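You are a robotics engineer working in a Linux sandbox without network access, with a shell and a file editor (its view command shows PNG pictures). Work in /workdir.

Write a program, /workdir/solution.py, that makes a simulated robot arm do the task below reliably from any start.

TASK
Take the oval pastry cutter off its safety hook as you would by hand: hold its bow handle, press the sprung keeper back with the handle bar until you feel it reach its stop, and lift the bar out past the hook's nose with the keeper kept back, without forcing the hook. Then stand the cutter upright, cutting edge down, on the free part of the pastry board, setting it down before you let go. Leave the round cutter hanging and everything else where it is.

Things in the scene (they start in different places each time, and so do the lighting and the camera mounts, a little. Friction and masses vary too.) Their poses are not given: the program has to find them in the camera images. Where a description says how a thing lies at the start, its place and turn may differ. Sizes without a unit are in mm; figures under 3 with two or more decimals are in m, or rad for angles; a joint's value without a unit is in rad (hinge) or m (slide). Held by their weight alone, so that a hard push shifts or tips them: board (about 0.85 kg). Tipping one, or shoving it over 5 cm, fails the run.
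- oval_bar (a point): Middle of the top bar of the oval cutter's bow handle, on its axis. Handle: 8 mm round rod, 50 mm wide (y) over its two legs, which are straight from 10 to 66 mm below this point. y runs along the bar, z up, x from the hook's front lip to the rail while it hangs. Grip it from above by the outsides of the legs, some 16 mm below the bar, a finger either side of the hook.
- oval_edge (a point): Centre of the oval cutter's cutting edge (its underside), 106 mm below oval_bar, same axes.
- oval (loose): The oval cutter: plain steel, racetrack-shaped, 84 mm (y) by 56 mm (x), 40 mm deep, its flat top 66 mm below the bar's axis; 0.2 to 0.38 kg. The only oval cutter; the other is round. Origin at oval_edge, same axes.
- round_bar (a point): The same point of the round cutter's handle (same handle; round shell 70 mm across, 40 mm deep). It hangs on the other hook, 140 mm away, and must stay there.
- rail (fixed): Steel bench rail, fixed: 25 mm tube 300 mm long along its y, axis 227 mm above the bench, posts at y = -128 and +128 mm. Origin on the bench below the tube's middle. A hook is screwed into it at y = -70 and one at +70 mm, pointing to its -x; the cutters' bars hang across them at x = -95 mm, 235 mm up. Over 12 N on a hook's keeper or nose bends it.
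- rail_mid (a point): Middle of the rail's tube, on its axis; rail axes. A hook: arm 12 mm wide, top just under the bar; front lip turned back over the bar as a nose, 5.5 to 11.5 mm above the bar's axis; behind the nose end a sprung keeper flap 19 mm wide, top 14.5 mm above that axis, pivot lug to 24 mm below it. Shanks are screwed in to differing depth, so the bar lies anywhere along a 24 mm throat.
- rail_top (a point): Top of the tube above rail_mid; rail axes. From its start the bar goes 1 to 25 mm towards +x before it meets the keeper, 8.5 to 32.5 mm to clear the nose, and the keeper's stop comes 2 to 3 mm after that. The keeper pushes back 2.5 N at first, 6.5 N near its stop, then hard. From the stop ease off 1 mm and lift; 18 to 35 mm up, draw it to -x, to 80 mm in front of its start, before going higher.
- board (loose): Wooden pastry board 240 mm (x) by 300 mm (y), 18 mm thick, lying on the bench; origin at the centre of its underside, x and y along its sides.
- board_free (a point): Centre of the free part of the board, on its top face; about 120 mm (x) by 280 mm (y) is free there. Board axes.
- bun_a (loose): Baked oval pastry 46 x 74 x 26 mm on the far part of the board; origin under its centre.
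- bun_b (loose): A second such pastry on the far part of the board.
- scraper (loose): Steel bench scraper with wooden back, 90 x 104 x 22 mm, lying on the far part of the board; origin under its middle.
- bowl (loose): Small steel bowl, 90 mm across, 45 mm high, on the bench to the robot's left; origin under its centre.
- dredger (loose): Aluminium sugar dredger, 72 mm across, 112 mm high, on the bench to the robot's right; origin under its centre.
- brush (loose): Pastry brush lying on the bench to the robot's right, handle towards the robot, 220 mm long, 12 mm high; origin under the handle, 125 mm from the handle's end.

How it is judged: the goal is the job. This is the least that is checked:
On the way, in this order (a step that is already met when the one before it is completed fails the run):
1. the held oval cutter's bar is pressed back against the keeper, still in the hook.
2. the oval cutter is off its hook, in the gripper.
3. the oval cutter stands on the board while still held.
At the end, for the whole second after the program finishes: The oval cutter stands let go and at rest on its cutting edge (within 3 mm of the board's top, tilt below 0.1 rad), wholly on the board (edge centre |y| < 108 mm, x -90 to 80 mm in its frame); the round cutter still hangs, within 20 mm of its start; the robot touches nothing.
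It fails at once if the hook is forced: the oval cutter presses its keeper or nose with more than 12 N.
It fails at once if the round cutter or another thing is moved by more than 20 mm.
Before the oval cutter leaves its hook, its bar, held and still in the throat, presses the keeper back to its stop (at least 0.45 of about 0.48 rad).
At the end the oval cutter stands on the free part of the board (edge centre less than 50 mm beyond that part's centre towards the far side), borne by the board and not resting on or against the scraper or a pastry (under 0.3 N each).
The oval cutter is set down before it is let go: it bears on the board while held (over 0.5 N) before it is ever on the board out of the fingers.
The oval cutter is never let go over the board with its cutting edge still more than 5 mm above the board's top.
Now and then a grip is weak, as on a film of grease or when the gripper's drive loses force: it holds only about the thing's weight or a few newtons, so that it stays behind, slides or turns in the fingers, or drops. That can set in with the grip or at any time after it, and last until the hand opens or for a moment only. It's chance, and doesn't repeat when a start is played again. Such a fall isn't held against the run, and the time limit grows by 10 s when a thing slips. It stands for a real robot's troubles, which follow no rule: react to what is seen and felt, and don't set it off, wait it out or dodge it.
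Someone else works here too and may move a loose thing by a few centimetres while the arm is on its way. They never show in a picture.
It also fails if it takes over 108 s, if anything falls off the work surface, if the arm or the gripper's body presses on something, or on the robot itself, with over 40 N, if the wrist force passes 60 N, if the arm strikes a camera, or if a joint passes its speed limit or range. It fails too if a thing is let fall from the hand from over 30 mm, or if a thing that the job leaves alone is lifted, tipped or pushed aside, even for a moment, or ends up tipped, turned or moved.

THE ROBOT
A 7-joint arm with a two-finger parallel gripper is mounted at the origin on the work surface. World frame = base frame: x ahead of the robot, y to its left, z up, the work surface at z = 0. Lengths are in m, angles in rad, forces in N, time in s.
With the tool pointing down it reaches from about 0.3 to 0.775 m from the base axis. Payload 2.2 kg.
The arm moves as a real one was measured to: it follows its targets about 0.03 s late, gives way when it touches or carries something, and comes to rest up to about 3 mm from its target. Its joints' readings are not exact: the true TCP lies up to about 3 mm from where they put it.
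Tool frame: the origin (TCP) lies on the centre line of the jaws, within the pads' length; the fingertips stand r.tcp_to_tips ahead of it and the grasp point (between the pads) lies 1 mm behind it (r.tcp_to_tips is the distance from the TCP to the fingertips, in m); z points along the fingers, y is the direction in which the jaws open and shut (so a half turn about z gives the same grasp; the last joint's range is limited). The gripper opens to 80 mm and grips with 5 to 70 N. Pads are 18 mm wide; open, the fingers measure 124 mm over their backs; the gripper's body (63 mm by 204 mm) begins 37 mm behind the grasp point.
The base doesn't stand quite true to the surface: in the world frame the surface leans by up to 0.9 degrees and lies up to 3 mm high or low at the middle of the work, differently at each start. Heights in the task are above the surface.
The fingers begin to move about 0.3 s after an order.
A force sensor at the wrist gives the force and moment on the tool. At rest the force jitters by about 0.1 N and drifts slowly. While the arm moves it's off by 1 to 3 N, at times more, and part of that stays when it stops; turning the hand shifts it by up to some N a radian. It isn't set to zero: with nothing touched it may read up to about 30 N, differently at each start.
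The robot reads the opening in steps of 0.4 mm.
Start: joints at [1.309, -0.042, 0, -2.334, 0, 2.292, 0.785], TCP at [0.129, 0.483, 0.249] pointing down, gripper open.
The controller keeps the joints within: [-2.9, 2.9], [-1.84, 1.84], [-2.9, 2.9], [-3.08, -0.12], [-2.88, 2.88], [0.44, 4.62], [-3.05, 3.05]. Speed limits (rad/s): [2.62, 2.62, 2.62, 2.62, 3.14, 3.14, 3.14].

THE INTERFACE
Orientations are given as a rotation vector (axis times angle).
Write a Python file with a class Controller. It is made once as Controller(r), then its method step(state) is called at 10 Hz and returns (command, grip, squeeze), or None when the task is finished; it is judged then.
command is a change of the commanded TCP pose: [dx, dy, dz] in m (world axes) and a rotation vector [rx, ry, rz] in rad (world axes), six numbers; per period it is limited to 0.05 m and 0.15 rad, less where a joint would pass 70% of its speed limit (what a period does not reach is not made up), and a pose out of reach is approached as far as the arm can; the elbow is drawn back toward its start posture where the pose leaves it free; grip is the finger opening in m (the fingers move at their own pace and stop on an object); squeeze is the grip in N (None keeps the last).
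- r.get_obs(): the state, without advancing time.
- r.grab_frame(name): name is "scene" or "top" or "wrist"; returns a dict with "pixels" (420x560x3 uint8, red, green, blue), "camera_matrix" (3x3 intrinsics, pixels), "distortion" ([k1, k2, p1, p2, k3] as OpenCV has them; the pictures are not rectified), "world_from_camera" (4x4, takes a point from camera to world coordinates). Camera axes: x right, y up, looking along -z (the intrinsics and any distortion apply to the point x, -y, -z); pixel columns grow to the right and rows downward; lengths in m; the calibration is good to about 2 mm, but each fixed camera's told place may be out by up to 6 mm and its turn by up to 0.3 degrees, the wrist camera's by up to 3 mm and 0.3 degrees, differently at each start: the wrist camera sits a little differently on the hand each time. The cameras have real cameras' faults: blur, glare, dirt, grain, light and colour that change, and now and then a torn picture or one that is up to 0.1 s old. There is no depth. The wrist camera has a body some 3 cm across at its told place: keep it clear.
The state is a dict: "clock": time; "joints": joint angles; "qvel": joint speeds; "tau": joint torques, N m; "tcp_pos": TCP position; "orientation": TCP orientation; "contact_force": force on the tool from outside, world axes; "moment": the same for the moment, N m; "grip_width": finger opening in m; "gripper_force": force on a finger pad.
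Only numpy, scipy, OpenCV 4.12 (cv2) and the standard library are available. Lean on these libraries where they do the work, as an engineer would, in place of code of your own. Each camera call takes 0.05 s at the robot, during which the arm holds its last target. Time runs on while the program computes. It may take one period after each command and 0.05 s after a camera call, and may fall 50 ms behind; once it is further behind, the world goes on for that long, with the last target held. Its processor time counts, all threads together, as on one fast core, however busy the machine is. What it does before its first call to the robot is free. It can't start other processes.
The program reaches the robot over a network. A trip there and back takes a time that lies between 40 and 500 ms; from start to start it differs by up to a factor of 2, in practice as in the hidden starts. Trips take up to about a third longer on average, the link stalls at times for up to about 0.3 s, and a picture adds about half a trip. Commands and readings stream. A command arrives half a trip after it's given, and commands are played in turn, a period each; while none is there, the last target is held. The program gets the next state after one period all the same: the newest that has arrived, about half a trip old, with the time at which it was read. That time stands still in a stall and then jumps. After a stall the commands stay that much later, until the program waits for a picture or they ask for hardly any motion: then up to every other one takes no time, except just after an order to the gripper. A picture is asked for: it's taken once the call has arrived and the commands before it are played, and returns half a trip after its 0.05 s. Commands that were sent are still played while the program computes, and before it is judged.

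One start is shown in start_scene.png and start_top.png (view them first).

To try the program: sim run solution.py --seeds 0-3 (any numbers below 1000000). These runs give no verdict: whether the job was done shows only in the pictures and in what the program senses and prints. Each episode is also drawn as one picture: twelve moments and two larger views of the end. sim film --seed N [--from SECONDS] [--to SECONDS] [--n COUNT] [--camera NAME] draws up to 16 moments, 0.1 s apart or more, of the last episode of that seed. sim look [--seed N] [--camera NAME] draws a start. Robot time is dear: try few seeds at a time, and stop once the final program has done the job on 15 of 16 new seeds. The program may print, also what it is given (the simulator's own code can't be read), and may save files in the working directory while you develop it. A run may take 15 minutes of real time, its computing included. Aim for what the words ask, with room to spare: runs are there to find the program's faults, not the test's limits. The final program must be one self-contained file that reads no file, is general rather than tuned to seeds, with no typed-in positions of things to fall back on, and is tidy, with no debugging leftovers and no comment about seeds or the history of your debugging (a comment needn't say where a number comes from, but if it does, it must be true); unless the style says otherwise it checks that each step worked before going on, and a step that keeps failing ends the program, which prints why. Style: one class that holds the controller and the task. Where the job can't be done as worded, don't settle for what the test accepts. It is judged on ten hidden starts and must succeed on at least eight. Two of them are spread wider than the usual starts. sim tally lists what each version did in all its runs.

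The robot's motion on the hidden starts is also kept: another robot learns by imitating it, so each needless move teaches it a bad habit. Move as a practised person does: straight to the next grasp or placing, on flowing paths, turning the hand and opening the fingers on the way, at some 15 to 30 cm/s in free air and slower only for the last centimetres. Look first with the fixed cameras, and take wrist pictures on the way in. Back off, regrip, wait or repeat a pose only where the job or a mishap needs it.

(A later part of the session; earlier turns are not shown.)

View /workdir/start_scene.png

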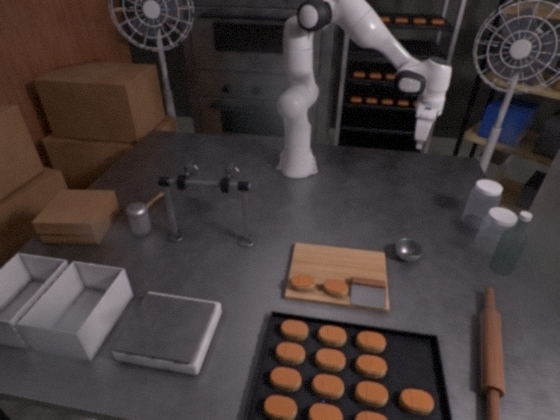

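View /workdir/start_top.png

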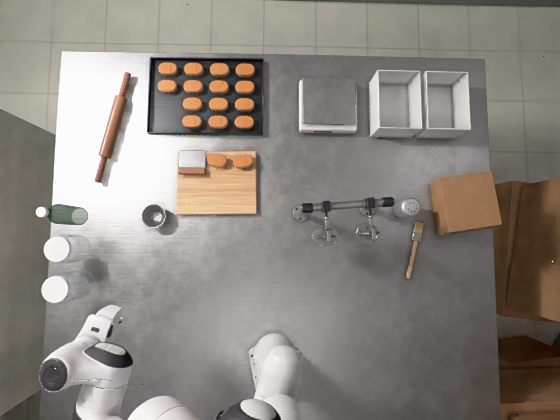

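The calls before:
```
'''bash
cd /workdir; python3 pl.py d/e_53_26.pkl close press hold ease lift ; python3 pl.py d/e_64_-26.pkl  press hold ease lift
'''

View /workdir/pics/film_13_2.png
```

```text
gap 0.02225
close 6.94 [ 0.00  0.00  0.00] [ 0.00  0.00  0.00] [ 0.00  0.00  0.00] [ 0.00  0.00  0.00] 80.2 0
close 7.02 [ 0.00  0.00  0.00] [-0.01  0.01  0.00] [-0.02 -0.04  0.06] [-0.00 -0.01 -0.03] 80.2 0
close 7.10 [ 0.00  0.00  0.00] [-0.05  0.04  0.00] [-0.04  0.20  0.09] [ 0.01 -0.00 -0.01] 80.2 0
close 7.22 [ 0.00  0.00  0.00] [-0.03  0.03  0.01] [-0.04 -0.01  0.18] [-0.01 -0.00 -0.02] 80.2 0
close 7.33 [ 0.00  0.00  0.00] [-0.00  0.01  0.02] [-0.10  0.07 -0.05] [-0.01 -0.01 -0.02] 78.2 0
close 7.42 [ 0.00  0.00  0.00] [-0.01  0.02  0.03] [-0.05 -0.02 -0.15] [-0.01 -0.01 -0.02] 70.7 0
close 7.54 [ 0.00  0.00  0.00] [-0.02  0.03  0.03] [-0.03  0.47  0.25] [ 0.00 -0.02 -0.03] 59.3 0
close 7.64 [ 0.00  0.00  0.00] [-0.01  0.08  0.06] [ 0.47 -0.39  1.67] [-0.20 -0.09 -0.04] 49.4 14
close 7.74 [ 0.00  0.00  0.00] [ 0.01  0.09  0.09] [-0.12 -0.11  1.22] [-0.04  0.02 -0.02] 48.6 50
close 7.84 [ 0.00  0.00  0.00] [ 0.02  0.09  0.10] [ 0.01 -0.13  1.11] [-0.02  0.01 -0.02] 48.6 50
close 7.92 [ 0.00  0.00  0.00] [ 0.02  0.09  0.10] [-0.27  0.17  0.97] [-0.01  0.02 -0.01] 48.6 50
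close 8.04 [ 0.00  0.00  0.00] [ 0.02  0.09  0.10] [-0.27  0.01  0.82] [-0.01  0.01 -0.02] 48.6 50
close 8.11 [ 0.00  0.00  0.00] [ 0.02  0.09  0.10] [ 0.18 -0.05  0.63] [-0.02  0.01 -0.02] 48.6 50
close 8.23 [ 0.00  0.00  0.00] [ 0.02  0.09  0.11] [ 0.12  0.04  0.81] [-0.01  0.01 -0.01] 48.6 50
press 8.62 [ 1.00 -0.00 -0.00] [ 0.02  0.09  0.11] [-0.10 -0.34  0.63] [-0.02  0.01 -0.03] 48.6 50
press 8.74 [ 2.00 -0.00 -0.00] [ 0.04  0.07  0.12] [-0.43  0.14  0.61] [ 0.07  0.07 -0.02] 48.6 50
press 8.83 [ 3.00 -0.00 -0.00] [ 0.25 -0.07  0.13] [-0.58  0.36  0.11] [ 0.09  0.09 -0.02] 48.6 50
press 8.94 [ 4.00 -0.00 -0.00] [ 1.26 -0.51  0.13] [-0.53 -0.16  0.21] [ 0.01  0.10 -0.01] 48.6 50
press 9.03 [ 5.00 -0.00 -0.00] [ 2.40 -0.57  0.12] [-0.47 -0.36  0.93] [-0.02  0.09 -0.03] 48.6 50
press 9.12 [ 6.00 -0.00 -0.00] [ 3.27 -0.45  0.12] [-0.69 -0.10  0.88] [-0.03  0.11 -0.03] 48.6 50
press 9.23 [ 7.00 -0.00 -0.00] [ 4.17 -0.37  0.12] [-0.87 -0.17  0.50] [-0.02  0.13 -0.03] 48.6 50
press 9.34 [ 8.00 -0.00 -0.00] [ 5.29 -0.36  0.12] [-0.55  0.08  0.49] [-0.00  0.11 -0.02] 48.6 50
press 9.43 [ 9.00 -0.00 -0.00] [ 6.22 -0.35  0.12] [-0.70 -0.05  0.83] [-0.01  0.13 -0.01] 48.6 50
press 9.52 [10.00 -0.00 -0.00] [ 7.15 -0.31  0.12] [-0.75 -0.27  0.44] [-0.01  0.12 -0.02] 48.6 50
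press 9.64 [11.00 -0.00 -0.00] [ 8.39 -0.26  0.11] [-0.22 -0.28  0.77] [-0.02  0.13 -0.02] 48.6 50
press 9.74 [12.00 -0.00 -0.00] [ 9.42 -0.23  0.11] [-1.09 -0.30  0.75] [-0.02  0.13 -0.01] 48.6 50
press 9.83 [13.00 -0.00 -0.00] [10.37 -0.21  0.11] [-0.73 -0.30  0.99] [-0.01  0.12 -0.03] 48.6 50
press 9.94 [14.00 -0.00 -0.00] [11.47 -0.17  0.11] [-0.75  0.01  0.72] [-0.03  0.13 -0.03] 48.6 50
press 10.03 [15.00 -0.00 -0.00] [12.40 -0.15  0.11] [-0.74  0.12  0.61] [-0.02  0.13 -0.01] 48.6 50
press 10.14 [16.00 -0.00 -0.00] [13.48 -0.14  0.11] [-0.96  0.11  0.82] [-0.02  0.13 -0.01] 48.6 50
press 10.23 [17.00 -0.00 -0.00] [14.39 -0.14  0.11] [-0.97 -0.07  0.93] [-0.01  0.12 -0.02] 48.6 50
press 10.32 [18.00 -0.00 -0.00] [15.23 -0.14  0.11] [-0.71 -0.40  0.84] [-0.02  0.12 -0.02] 48.6 50
press 10.44 [19.00 -0.00 -0.00] [16.46 -0.14  0.11] [-0.89  0.17  1.15] [-0.02  0.13 -0.03] 48.6 50
press 10.53 [20.00 -0.00 -0.00] [17.14 -0.13  0.11] [-0.77 -0.12  0.89] [-0.01  0.14 -0.01] 48.6 50
press 10.63 [21.00 -0.00 -0.00] [18.17 -0.13  0.11] [-0.53 -0.25  1.14] [-0.01  0.12 -0.02] 48.6 50
press 10.74 [22.00 -0.00 -0.00] [19.32 -0.14  0.11] [-0.55 -0.31  1.07] [-0.01  0.14 -0.01] 48.6 50
press 10.83 [23.00 -0.00 -0.00] [20.25 -0.14  0.11] [-0.85 -0.30  0.94] [-0.01  0.13 -0.01] 48.6 50
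press 10.93 [24.00 -0.00 -0.00] [21.22 -0.13  0.11] [-0.55 -0.25  0.73] [-0.01  0.12 -0.02] 48.6 50
press 11.03 [25.00 -0.00 -0.00] [22.13 -0.13  0.11] [-0.83 -0.08  1.07] [ 0.00  0.14 -0.03] 48.6 50
press 11.13 [26.00 -0.00 -0.00] [22.70 -0.13  0.11] [-1.99 -0.69  1.08] [-0.07  0.43 -0.02] 48.6 50
press 11.24 [27.00 -0.00 -0.00] [22.83 -0.12  0.12] [-3.49 -0.62  1.29] [-0.13  0.67 -0.03] 48.6 50
press 11.32 [27.30 -0.00 -0.00] [23.29 -0.08  0.13] [-4.15 -0.73  1.50] [-0.11  0.72 -0.03] 48.6 50
press 11.43 [27.60 -0.00 -0.00] [24.26 -0.02  0.13] [-3.95 -0.77  1.56] [-0.11  0.79 -0.03] 48.6 50
press 11.54 [27.90 -0.00 -0.00] [ 24.91   0.01   0.14] [-4.17 -0.71  1.61] [-0.13  0.80 -0.03] 48.6 50
press 11.63 [28.20 -0.00 -0.00] [ 24.94   0.01   0.14] [-4.43 -0.82  1.99] [-0.13  0.82 -0.03] 48.6 50
press 11.72 [28.50 -0.00 -0.00] [ 25.06   0.01   0.14] [-4.50 -0.67  1.70] [-0.12  0.84 -0.03] 48.6 50
press 11.83 [28.80 -0.00 -0.00] [ 25.44   0.01   0.14] [-4.52 -0.70  1.70] [-0.10  0.85 -0.04] 48.6 50
press 11.94 [29.10 -0.00 -0.00] [ 25.71   0.01   0.14] [-4.59 -0.38  1.82] [-0.13  0.88 -0.02] 48.6 50
press 12.03 [29.40 -0.00 -0.00] [ 25.88   0.02   0.14] [-4.67 -0.87  1.65] [-0.13  0.90 -0.03] 48.6 50
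press 12.14 [29.70 -0.00 -0.00] [ 26.15   0.01   0.14] [-4.74 -0.69  1.74] [-0.15  0.92 -0.04] 48.6 50
press 12.23 [30.00 -0.00 -0.00] [ 26.36   0.02   0.14] [-4.89 -0.52  1.91] [-0.14  0.94 -0.03] 48.6 50
press 12.34 [30.30 -0.00 -0.00] [ 26.60   0.02   0.13] [-4.96 -0.76  1.89] [-0.14  0.99 -0.04] 48.6 50
press 12.44 [30.60 -0.00 -0.00] [ 26.81   0.02   0.13] [-5.53 -0.48  2.11] [-0.14  1.00 -0.04] 48.6 50
press 12.54 [30.90 -0.00 -0.00] [ 27.04   0.04   0.14] [-5.28 -0.75  1.90] [-0.15  1.02 -0.04] 48.6 50
press 12.64 [31.20 -0.00 -0.00] [ 27.28   0.06   0.13] [-5.39 -0.68  2.24] [-0.14  1.05 -0.04] 48.6 50
press 12.74 [31.50 -0.00 -0.00] [ 27.52   0.08   0.14] [-5.42 -0.75  2.26] [-0.15  1.06 -0.04] 48.6 50
press 12.81 [31.80 -0.00 -0.00] [ 27.67   0.10   0.14] [-5.47 -0.11  2.12] [-0.14  1.08 -0.04] 48.6 50
press 12.94 [32.10 -0.00 -0.00] [ 27.99   0.13   0.14] [-5.69 -0.67  2.10] [-0.14  1.11 -0.04] 48.6 50
press 13.03 [32.40 -0.00 -0.00] [ 28.21   0.16   0.14] [-5.72 -0.58  2.31] [-0.12  1.11 -0.03] 48.6 50
press 13.12 [32.70 -0.00 -0.00] [ 28.42   0.18   0.14] [-5.73 -0.56  2.14] [-0.11  1.14 -0.03] 48.6 50
press 13.24 [33.00 -0.00 -0.00] [ 28.72   0.21   0.14] [-5.95 -0.60  2.23] [-0.12  1.17 -0.04] 48.6 50
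press 13.33 [33.30 -0.00 -0.00] [ 28.94   0.23   0.14] [-6.12 -0.56  2.06] [-0.12  1.18 -0.04] 48.6 50
press 13.44 [33.60 -0.00 -0.00] [ 29.21   0.25   0.14] [-6.39 -0.49  2.13] [-0.12  1.21 -0.03] 48.6 50
press 13.53 [33.90 -0.00 -0.00] [ 29.43   0.28   0.15] [-6.29 -0.38  2.06] [-0.12  1.23 -0.04] 48.6 50
press 13.62 [34.20 -0.00 -0.00] [ 29.64   0.30   0.15] [-6.32 -0.41  2.33] [-0.11  1.22 -0.04] 48.6 50
press 13.73 [34.50 -0.00 -0.00] [ 29.93   0.33   0.15] [-6.37 -0.39  2.47] [-0.10  1.27 -0.03] 48.6 50
press 13.82 [34.80 -0.00 -0.00] [ 30.16   0.35   0.15] [-6.57 -0.54  2.37] [-0.11  1.28 -0.04] 48.6 50
press 13.94 [35.10 -0.00 -0.00] [ 30.46   0.37   0.15] [-6.80 -0.52  2.34] [-0.09  1.28 -0.02] 48.6 50
press 14.03 [35.40 -0.00 -0.00] [ 30.70   0.40   0.15] [-6.85 -0.27  2.43] [-0.09  1.29 -0.04] 48.6 50
press 14.14 [35.70 -0.00 -0.00] [ 30.97   0.42   0.15] [-6.68 -0.35  2.04] [-0.09  1.30 -0.04] 48.6 50
press 14.22 [36.00 -0.00 -0.00] [ 31.16   0.43   0.15] [-6.82 -0.50  2.41] [-0.08  1.32 -0.04] 48.6 50
press 14.32 [36.30 -0.00 -0.00] [ 31.42   0.46   0.16] [-7.10 -0.33  2.60] [-0.07  1.35 -0.05] 48.6 50
press 14.44 [36.60 -0.00 -0.00] [ 31.75   0.48   0.16] [-6.85 -0.26  2.36] [-0.06  1.34 -0.04] 48.6 50
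press 14.53 [36.90 -0.00 -0.00] [ 31.99   0.50   0.16] [-6.72 -0.21  2.57] [-0.06  1.36 -0.05] 48.6 50
press 14.63 [37.20 -0.00  0.00] [ 32.26   0.52   0.16] [-6.97 -0.65  2.35] [-0.05  1.36 -0.04] 48.6 50
press 14.74 [37.50 -0.00  0.00] [ 32.55   0.54   0.16] [-7.04 -0.40  2.13] [-0.06  1.38 -0.04] 48.6 50
press 14.83 [37.80 -0.00  0.00] [ 32.78   0.55   0.17] [-7.81 -0.55  2.60] [-0.07  1.49 -0.05] 48.6 50
press 14.93 [38.10 -0.00  0.00] [ 32.81   0.56   0.17] [-7.66 -0.47  2.52] [-0.07  1.51 -0.06] 48.6 50
press 15.04 [38.40 -0.00  0.00] [ 32.86   0.56   0.17] [-8.39 -0.60  2.50] [-0.10  1.62 -0.05] 48.6 50
press 15.14 [38.70 -0.00  0.00] [ 32.91   0.57   0.18] [-8.80 -0.51  2.61] [-0.11  1.68 -0.05] 48.6 50
hold  15.22 [38.70 -0.00  0.00] [ 32.94   0.57   0.18] [-8.92 -0.67  2.81] [-0.13  1.77 -0.07] 48.6 50
hold  15.34 [38.70 -0.00  0.00] [ 32.99   0.58   0.18] [-9.68 -0.89  3.02] [-0.17  1.86 -0.06] 48.6 50
hold  15.41 [38.70 -0.00  0.00] [ 32.99   0.58   0.18] [-9.39 -0.95  3.26] [-0.16  1.87 -0.06] 48.6 50
hold  15.53 [38.70 -0.00  0.00] [ 32.99   0.58   0.19] [-9.52 -0.88  3.02] [-0.15  1.86 -0.06] 48.6 50
hold  15.63 [38.70 -0.00  0.00] [ 32.99   0.58   0.19] [-9.40 -0.77  2.91] [-0.17  1.85 -0.06] 48.6 50
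hold  15.73 [38.70 -0.00  0.00] [ 32.99   0.58   0.19] [-9.60 -0.85  3.08] [-0.16  1.85 -0.07] 48.6 50
ease  16.14 [38.30 -0.00  0.00] [ 32.99   0.58   0.18] [-9.36 -0.76  3.08] [-0.17  1.86 -0.05] 48.6 50
ease  16.26 [37.90 -0.00  0.00] [ 32.98   0.58   0.19] [-9.25 -0.85  3.01] [-0.20  1.82 -0.06] 48.6 50
ease  16.36 [37.50 -0.00  0.00] [ 32.96   0.59   0.18] [-8.89 -1.01  3.17] [-0.23  1.75 -0.05] 48.6 50
ease  16.40 [37.10 -0.00  0.00] [ 32.95   0.59   0.18] [-8.98 -1.42  3.05] [-0.24  1.73 -0.06] 48.6 50
ease  16.53 [37.10 -0.00  0.00] [ 32.93   0.60   0.17] [-8.71 -1.65  3.39] [-0.28  1.65 -0.07] 48.6 50
ease  16.63 [37.10 -0.00  0.00] [ 32.91   0.62   0.17] [-8.21 -1.87  3.35] [-0.32  1.59 -0.05] 48.6 50
ease  16.75 [37.10 -0.00  0.00] [ 32.89   0.62   0.17] [-8.41 -1.55  3.33] [-0.32  1.57 -0.05] 48.6 50
ease  16.85 [37.10 -0.00  0.00] [ 32.90   0.62   0.17] [-8.34 -1.51  3.41] [-0.32  1.59 -0.04] 48.6 50
lift  16.96 [ 37.10   0.00   0.50] [ 32.90   0.62   0.17] [-8.26 -1.65  3.32] [-0.34  1.60 -0.06] 48.6 50
lift  17.01 [ 37.10   0.01   1.00] [ 32.90   0.62   0.17] [-8.11 -1.62  3.32] [-0.33  1.59 -0.05] 48.6 50
lift  17.16 [ 37.09   0.01   1.50] [ 32.89   0.62   0.17] [-8.27 -1.75  3.41] [-0.32  1.59 -0.06] 48.6 50
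lift  17.24 [ 37.09   0.02   2.00] [ 32.89   0.62   0.17] [-8.09 -1.52  3.27] [-0.33  1.59 -0.05] 48.6 50
lift  17.34 [ 37.09   0.02   2.50] [ 32.89   0.64   0.23] [-7.78 -1.30  2.10] [-0.26  1.51 -0.05] 48.6 50
lift  17.45 [ 37.09   0.03   3.00] [ 32.88   0.65   0.27] [-7.75 -1.05  1.27] [-0.20  1.48 -0.07] 48.6 50
lift  17.56 [ 37.09   0.03   3.50] [ 32.87   0.66   0.32] [-7.48 -1.07 -0.09] [-0.15  1.43 -0.06] 48.6 50
lift  17.66 [ 37.09   0.04   4.00] [ 32.89   0.70   0.41] [-7.46 -0.64 -0.46] [-0.12  1.41 -0.05] 48.6 50
lift  17.76 [ 37.08   0.04   4.50] [ 33.05   0.86   0.77] [-7.14 -0.53 -0.53] [-0.07  1.35 -0.04] 48.6 50
lift  17.85 [ 37.08   0.05   5.00] [ 33.43   1.04   1.44] [-6.07  0.03 -0.57] [-0.04  1.16 -0.03] 48.6 50
lift  17.96 [ 37.08   0.05   5.50] [ 34.36   1.26   2.92] [-4.81  0.14  1.37] [-0.02  0.90 -0.05] 48.6 50
lift  18.02 [ 37.08   0.06   6.00] [ 34.53   1.19   3.43] [-4.59  0.60  0.52] [ 0.11  0.93 -0.03] 48.6 50
lift  18.16 [ 37.07   0.07   8.00] [ 34.41   1.22   3.51] [-4.75  0.20  0.12] [ 0.06  0.93 -0.03] 48.6 50
lift  18.26 [ 37.07   0.09  10.00] [ 34.24   1.20   3.64] [-4.86  0.21 -0.54] [ 0.07  0.97 -0.05] 48.6 50
lift  18.35 [ 37.06   0.11  12.00] [ 34.11   1.13   4.23] [-4.77  0.02 -1.72] [ 0.02  0.95 -0.04] 48.6 50
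lift  18.38 [ 37.05   0.13  14.00] [ 34.11   1.10   4.60] [-4.89  0.22 -1.48] [ 0.02  0.94 -0.04] 48.6 50
lift  18.53 [ 37.05   0.15  16.00] [ 34.58   0.98   8.38] [-3.96 -0.06 -1.38] [ 0.00  0.76 -0.04] 48.6 50
lift  18.66 [ 37.04   0.17  18.00] [ 34.82   0.91  10.82] [-3.33  0.08 -2.48] [ 0.01  0.69 -0.03] 48.6 50
lift  18.76 [ 37.03   0.18  20.00] [ 34.94   0.96  12.55] [-3.43  0.02 -2.05] [ 0.01  0.63 -0.02] 48.6 50
lift  18.85 [ 37.03   0.20  22.00] [ 35.12   1.02  14.47] [-3.04  0.04 -1.70] [-0.02  0.57 -0.03] 48.6 50
lift  18.95 [ 37.02   0.22  24.00] [ 35.71   1.20  17.37] [-1.86  0.17  0.13] [-0.02  0.37 -0.03] 48.6 50
lift  19.04 [ 37.01   0.24  26.00] [ 36.72   0.98  19.63] [ 0.00 -0.25 -2.18] [ 0.00 -0.04 -0.03] 48.6 50
lift  19.13 [ 37.01   0.24  26.00] [ 37.04   0.45  20.00] [ 0.27 -0.31 -2.76] [-0.05 -0.03 -0.02] 48.6 50
lift  19.24 [ 37.01   0.24  26.00] [ 37.09   0.73  21.85] [-0.50  0.10 -2.60] [ 0.02 -0.02 -0.01] 48.6 50
lift  19.36 [ 37.01   0.24  26.00] [ 36.94   0.64  24.24] [-0.38 -0.31 -2.61] [-0.01 -0.01 -0.02] 48.6 50
gap 0.01975
press 9.86 [ 1.00 -0.00  0.00] [ 0.09 -0.23  0.14] [ 0.05 -0.17  0.36] [-0.10 -0.02  0.01] 48.6 50
press 10.01 [ 2.00 -0.00  0.00] [ 0.09 -0.23  0.13] [ 0.09 -0.33  0.28] [-0.09 -0.02  0.02] 48.6 50
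press 10.12 [ 3.00 -0.00  0.00] [ 0.25 -0.13  0.18] [-0.65 -0.50 -0.42] [-0.11  0.12  0.02] 48.6 50
press 10.22 [ 4.00 -0.00  0.00] [ 0.90  0.43  0.22] [-0.07 -0.38 -1.35] [-0.06  0.06  0.01] 48.6 50
press 10.31 [ 5.00 -0.00  0.00] [ 1.72  0.89  0.21] [-0.49  0.06 -1.25] [ 0.00  0.10  0.01] 48.6 50
press 10.42 [ 6.00 -0.00  0.00] [ 2.90  0.80  0.19] [-0.36  0.34 -1.22] [ 0.00  0.10  0.00] 48.6 50
press 10.50 [ 7.00 -0.00  0.00] [ 3.59  0.63  0.19] [-0.47  0.14 -0.87] [ 0.02  0.11  0.01] 48.6 50
press 10.58 [ 8.00 -0.00  0.00] [ 4.13  0.58  0.19] [-0.49  0.05 -1.01] [ 0.00  0.13  0.02] 48.6 50
press 10.67 [ 9.00 -0.00  0.00] [ 4.97  0.57  0.18] [-0.61  0.22 -0.79] [-0.01  0.13  0.03] 48.6 50
press 10.80 [10.00 -0.00  0.00] [ 6.45  0.59  0.17] [-0.72  0.28 -1.01] [ 0.00  0.12  0.01] 48.6 50
press 10.88 [11.00 -0.00  0.00] [ 7.19  0.58  0.17] [-0.57  0.26 -0.97] [ 0.01  0.12  0.02] 48.6 50
press 10.97 [12.00 -0.00  0.00] [ 8.14  0.57  0.17] [-0.39 -0.02 -0.58] [-0.00  0.12  0.00] 48.6 50
press 11.12 [13.00 -0.00  0.00] [ 9.57  0.58  0.16] [-0.51  0.02 -0.91] [ 0.01  0.11  0.00] 48.6 50
press 11.22 [14.00 -0.00  0.00] [ 10.58   0.58   0.15] [-0.39  0.23 -0.64] [-0.00  0.11  0.02] 48.6 50
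press 11.31 [15.00 -0.00  0.00] [ 11.49   0.58   0.15] [-0.59  0.26 -1.03] [-0.00  0.10  0.01] 48.6 50
press 11.39 [16.00 -0.00  0.00] [ 12.31   0.57   0.14] [-0.27 -0.08 -1.21] [-0.01  0.12  0.01] 48.6 50
press 11.50 [17.00 -0.00  0.00] [ 13.40   0.57   0.14] [-0.56  0.03 -1.15] [-0.00  0.12  0.02] 48.6 50
press 11.60 [18.00 -0.00  0.00] [ 14.40   0.58   0.13] [-0.63  0.27 -0.97] [-0.01  0.13  0.02] 48.6 50
press 11.70 [19.00 -0.00  0.00] [ 15.40   0.58   0.13] [-0.76 -0.10 -1.18] [-0.01  0.10  0.01] 48.6 50
press 11.82 [20.00 -0.00  0.00] [ 16.56   0.57   0.13] [-0.55  0.01 -1.17] [-0.01  0.12  0.01] 48.6 50
press 11.89 [21.00 -0.00  0.00] [ 17.31   0.57   0.12] [-0.40  0.04 -0.95] [ 0.00  0.11  0.01] 48.6 50
press 12.02 [22.00 -0.00  0.00] [ 18.47   0.57   0.11] [-1.73  0.24 -0.18] [ 0.07  0.37  0.00] 48.6 50
press 12.09 [23.00 -0.00  0.00] [ 18.51   0.57   0.12] [-2.21  0.35 -0.69] [ 0.09  0.46  0.00] 48.6 50
press 12.22 [24.00 -0.00  0.00] [ 18.84   0.54   0.14] [-3.16  0.58 -0.49] [ 0.11  0.67  0.00] 48.6 50
press 12.31 [24.30 -0.00  0.00] [ 19.65   0.45   0.14] [-3.57  0.68 -0.39] [ 0.09  0.72  0.00] 48.6 50
press 12.42 [24.60 -0.00  0.00] [ 20.65   0.41   0.14] [-4.16  0.35  0.06] [ 0.11  0.77  0.00] 48.6 50
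press 12.51 [24.90 -0.00  0.00] [ 21.32   0.40   0.14] [-4.19  0.79  0.10] [ 0.12  0.83 -0.01] 48.6 50
press 12.62 [25.20 -0.00  0.00] [ 21.58   0.40   0.14] [-4.15  0.73 -0.01] [ 0.13  0.83  0.00] 48.6 50
press 12.71 [25.50 -0.00  0.00] [ 21.66   0.41   0.14] [-4.34  0.71  0.25] [ 0.13  0.84  0.03] 48.6 50
press 12.79 [25.80 -0.00  0.00] [ 21.87   0.41   0.14] [-4.54  1.04 -0.00] [ 0.13  0.87  0.01] 48.6 50
press 12.86 [26.10 -0.00  0.00] [ 22.06   0.40   0.14] [-4.76  0.94 -0.02] [ 0.14  0.88  0.02] 48.6 50
press 12.98 [26.40 -0.00  0.00] [ 22.34   0.40   0.14] [-4.61  0.81 -0.24] [ 0.14  0.93  0.01] 48.6 50
press 13.05 [26.70 -0.00  0.00] [ 22.48   0.40   0.13] [-5.03  0.94  0.07] [ 0.14  0.94  0.01] 48.6 50
press 13.21 [27.00 -0.00  0.00] [ 22.83   0.38   0.13] [-5.11  0.89  0.33] [ 0.15  0.97  0.01] 48.6 50
press 13.31 [27.30 -0.00  0.00] [ 23.07   0.35   0.13] [-4.94  0.83  0.09] [ 0.15  1.01 -0.00] 48.6 50
press 13.41 [27.60 -0.00  0.00] [ 23.30   0.32   0.13] [-5.33  0.75 -0.23] [ 0.14  1.03 -0.00] 48.6 50
press 13.52 [27.90 -0.00  0.00] [ 23.56   0.30   0.13] [-5.28  1.17  0.21] [ 0.13  1.04  0.01] 48.6 50
press 13.62 [28.20 -0.00  0.00] [ 23.80   0.27   0.13] [-5.42  0.81 -0.19] [ 0.14  1.07  0.01] 48.6 50
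press 13.70 [28.50 -0.00  0.00] [ 24.00   0.24   0.13] [-5.55  0.83 -0.22] [ 0.13  1.08 -0.00] 48.6 50
press 13.78 [28.80 -0.00  0.00] [ 24.20   0.22   0.13] [-5.63  0.90 -0.02] [ 0.13  1.10 -0.00] 48.6 50
press 13.90 [ 29.10   0.00   0.00] [ 24.48   0.18   0.13] [-5.55  0.94 -0.06] [ 0.13  1.11  0.00] 48.6 50
press 14.00 [ 29.40   0.00   0.00] [ 24.72   0.15   0.13] [-5.60  0.79 -0.01] [ 0.11  1.14 -0.00] 48.6 50
press 14.07 [ 29.70   0.00   0.00] [ 24.89   0.14   0.14] [-5.91  0.67  0.21] [ 0.09  1.15 -0.01] 48.6 50
press 14.22 [ 30.00   0.00   0.00] [ 25.25   0.10   0.14] [-5.88  0.62 -0.22] [ 0.10  1.16 -0.00] 48.6 50
press 14.31 [ 30.30   0.00   0.00] [ 25.48   0.07   0.14] [-5.79  0.76  0.17] [ 0.10  1.19  0.00] 48.6 50
press 14.39 [ 30.60   0.00   0.00] [ 25.68   0.05   0.14] [-5.94  0.68 -0.02] [ 0.10  1.18  0.01] 48.6 50
press 14.52 [ 30.90   0.00   0.00] [ 25.97   0.02   0.14] [-6.24  0.77 -0.02] [ 0.09  1.23  0.01] 48.6 50
press 14.61 [ 31.20   0.00   0.00] [26.21 -0.01  0.14] [-6.44  0.78  0.09] [ 0.08  1.23 -0.00] 48.6 50
press 14.68 [ 31.50   0.00   0.00] [26.40 -0.02  0.14] [-6.33  0.66  0.02] [ 0.09  1.24  0.01] 48.6 50
press 14.79 [ 31.80   0.00   0.00] [26.66 -0.05  0.14] [-6.35  0.42  0.09] [ 0.07  1.28 -0.01] 48.6 50
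press 14.91 [ 32.10   0.00   0.00] [26.96 -0.08  0.14] [-6.58  0.61  0.14] [ 0.10  1.27 -0.01] 48.6 50
press 15.00 [ 32.40   0.00   0.00] [27.20 -0.10  0.14] [-6.46  0.40  0.02] [ 0.07  1.29 -0.01] 48.6 50
press 15.12 [ 32.70   0.00   0.00] [27.51 -0.13  0.14] [-6.80  0.70  0.00] [ 0.06  1.29  0.01] 48.6 50
press 15.20 [ 33.00   0.00   0.00] [27.72 -0.14  0.14] [-6.66  0.31 -0.07] [ 0.07  1.32 -0.00] 48.6 50
press 15.32 [ 33.30   0.00   0.00] [28.04 -0.17  0.14] [-6.50  0.63 -0.14] [ 0.07  1.31 -0.00] 48.6 50
press 15.38 [ 33.60   0.00   0.00] [28.20 -0.18  0.15] [-6.75  0.22  0.02] [ 0.06  1.31  0.01] 48.6 50
press 15.45 [ 33.90   0.00   0.00] [28.40 -0.19  0.14] [-6.78  0.12  0.08] [ 0.05  1.32 -0.00] 48.6 50
press 15.60 [ 34.20   0.00   0.00] [28.64 -0.21  0.16] [-7.28  0.35  0.07] [ 0.06  1.42  0.00] 48.6 50
press 15.72 [ 34.50   0.00   0.00] [28.68 -0.22  0.16] [-7.53  0.57  0.13] [ 0.10  1.53  0.00] 48.6 50
press 15.78 [ 34.80   0.00   0.00] [28.71 -0.22  0.16] [-8.27  0.66  0.19] [ 0.11  1.59 -0.00] 48.6 50
press 15.90 [ 35.10   0.00   0.00] [28.77 -0.23  0.17] [-8.47  0.74  0.53] [ 0.12  1.68 -0.02] 48.6 50
press 15.98 [ 35.40   0.00   0.00] [28.80 -0.23  0.17] [-8.96  0.93  0.54] [ 0.15  1.76  0.01] 48.6 50
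hold  16.11 [ 35.40   0.00   0.00] [28.87 -0.24  0.18] [-9.80  0.68  0.65] [ 0.17  1.87  0.01] 48.6 50
hold  16.22 [ 35.40   0.00   0.00] [28.91 -0.24  0.18] [-10.08   0.83   0.79] [ 0.18  1.96  0.01] 48.6 50
hold  16.27 [ 35.40   0.00   0.00] [28.95 -0.26  0.20] [-10.17   1.09   0.78] [ 0.21  2.00 -0.00] 48.6 50
hold  16.42 [ 35.40   0.00   0.00] [28.97 -0.26  0.19] [-10.06   1.28   0.65] [ 0.22  2.00 -0.01] 48.6 50
hold  16.52 [ 35.40   0.00   0.00] [28.96 -0.27  0.19] [-10.39   1.18   0.66] [ 0.21  2.01  0.02] 48.6 50
hold  16.62 [ 35.40   0.00   0.00] [28.97 -0.26  0.19] [-10.09   1.39   0.93] [ 0.20  2.01 -0.00] 48.6 50
ease  17.12 [ 35.00   0.00   0.00] [28.97 -0.26  0.19] [-10.23   1.09   0.74] [ 0.22  2.01  0.00] 48.6 50
ease  17.22 [ 34.60   0.00   0.00] [28.97 -0.27  0.19] [-10.40   1.11   0.91] [ 0.21  2.01 -0.01] 48.6 50
ease  17.28 [ 34.20   0.00   0.00] [28.96 -0.27  0.19] [-9.79  1.31  0.92] [ 0.23  1.97 -0.01] 48.6 50
ease  17.42 [ 33.80   0.00   0.00] [28.93 -0.29  0.19] [-9.90  1.81  0.85] [ 0.29  1.93 -0.00] 48.6 50
ease  17.48 [ 33.80   0.00   0.00] [28.91 -0.30  0.19] [-9.65  1.83  0.92] [ 0.30  1.89 -0.01] 48.6 50
ease  17.62 [ 33.80   0.00   0.00] [28.88 -0.32  0.18] [-9.35  2.09  1.00] [ 0.37  1.82 -0.01] 48.6 50
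ease  17.72 [ 33.80   0.00   0.00] [28.87 -0.33  0.18] [-9.22  2.00  1.01] [ 0.37  1.82  0.00] 48.6 50
ease  17.81 [ 33.80   0.00   0.00] [28.87 -0.33  0.18] [-9.27  1.95  1.28] [ 0.38  1.81 -0.01] 48.6 50
lift  17.90 [ 33.80   0.01   0.50] [28.87 -0.33  0.18] [-9.26  2.04  0.82] [ 0.36  1.79  0.00] 48.6 50
lift  17.98 [ 33.80   0.01   1.00] [28.87 -0.33  0.18] [-9.33  1.93  1.19] [ 0.37  1.80  0.00] 48.6 50
lift  18.12 [ 33.79   0.02   1.50] [28.87 -0.33  0.18] [-9.15  1.85  1.09] [ 0.38  1.80 -0.01] 48.6 50
lift  18.22 [ 33.79   0.02   2.00] [28.87 -0.33  0.19] [-9.12  2.04  1.15] [ 0.35  1.80  0.00] 48.6 50
lift  18.25 [ 33.79   0.03   2.50] [28.87 -0.33  0.20] [-8.90  1.32  0.88] [ 0.27  1.78  0.00] 48.6 50
lift  18.41 [ 33.79   0.03   3.00] [28.87 -0.39  0.30] [-8.73  1.08 -0.36] [ 0.22  1.69 -0.01] 48.6 50
lift  18.52 [ 33.78   0.04   3.50] [28.97 -0.59  0.56] [-8.38  0.90 -0.70] [ 0.15  1.64  0.01] 48.6 50
lift  18.60 [ 33.78   0.04   4.00] [29.13 -0.75  0.88] [-8.16  0.75 -0.94] [ 0.09  1.55  0.01] 48.6 50
lift  18.72 [ 33.78   0.05   4.50] [29.93 -0.99  1.96] [-6.36  0.05  0.25] [ 0.02  1.26  0.01] 48.6 50
lift  18.81 [ 33.78   0.06   5.00] [31.04 -0.97  3.19] [-4.62 -0.42 -0.75] [-0.09  0.94  0.02] 48.6 50
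lift  18.90 [ 33.77   0.06   5.50] [31.05 -0.94  3.24] [-4.74 -0.15 -0.16] [-0.01  0.96  0.00] 48.6 50
lift  18.98 [ 33.77   0.07   6.00] [30.99 -0.93  3.31] [-5.04 -0.27 -1.15] [-0.06  0.98  0.02] 48.6 50
lift  19.12 [ 33.76   0.09   8.00] [30.77 -0.91  3.51] [-5.30 -0.26 -1.90] [-0.08  1.01  0.01] 48.6 50
lift  19.21 [ 33.75   0.11  10.00] [30.69 -0.86  3.75] [-5.15 -0.14 -2.15] [-0.03  1.03 -0.00] 48.6 50
lift  19.31 [ 33.74   0.13  12.00] [30.66 -0.80  4.16] [-4.78 -0.44 -2.43] [-0.01  1.01  0.02] 48.6 50
lift  19.42 [ 33.73   0.16  14.00] [30.89 -0.73  5.95] [-4.44 -0.09 -2.76] [-0.00  0.92  0.01] 48.6 50
lift  19.50 [ 33.72   0.18  16.00] [31.16 -0.63  8.13] [-4.12  0.21 -2.31] [-0.00  0.80  0.01] 48.6 50
lift  19.61 [ 33.71   0.20  18.00] [31.40 -0.47 10.45] [-3.85  0.07 -2.67] [ 0.01  0.73  0.01] 48.6 50
lift  19.72 [ 33.70   0.22  20.00] [31.55 -0.44 12.23] [-3.73  0.25 -2.81] [-0.00  0.69  0.00] 48.6 50
lift  19.81 [ 33.69   0.24  22.00] [31.72 -0.46 14.00] [-3.00 -0.54 -2.58] [ 0.00  0.62  0.01] 48.6 50
lift  19.90 [ 33.68   0.27  24.00] [32.21 -0.52 16.59] [-2.30  0.26 -1.33] [ 0.00  0.45  0.02] 48.6 50
lift  19.96 [ 33.67   0.29  26.00] [32.90 -0.54 18.64] [-0.11 -0.11 -2.36] [-0.08  0.03  0.02] 48.6 50
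lift  20.12 [ 33.67   0.29  26.00] [ 33.68   0.37  19.82] [-0.28  0.36 -3.85] [ 0.00  0.04  0.01] 48.6 50
lift  20.20 [ 33.67   0.29  26.00] [ 33.79   0.18  21.21] [ 0.08  0.37 -3.33] [-0.02  0.01  0.02] 48.6 50
lift  20.32 [ 33.67   0.29  26.00] [ 33.75   0.24  24.29] [-0.06  0.11 -3.17] [-0.01  0.00  0.02] 48.6 50
```

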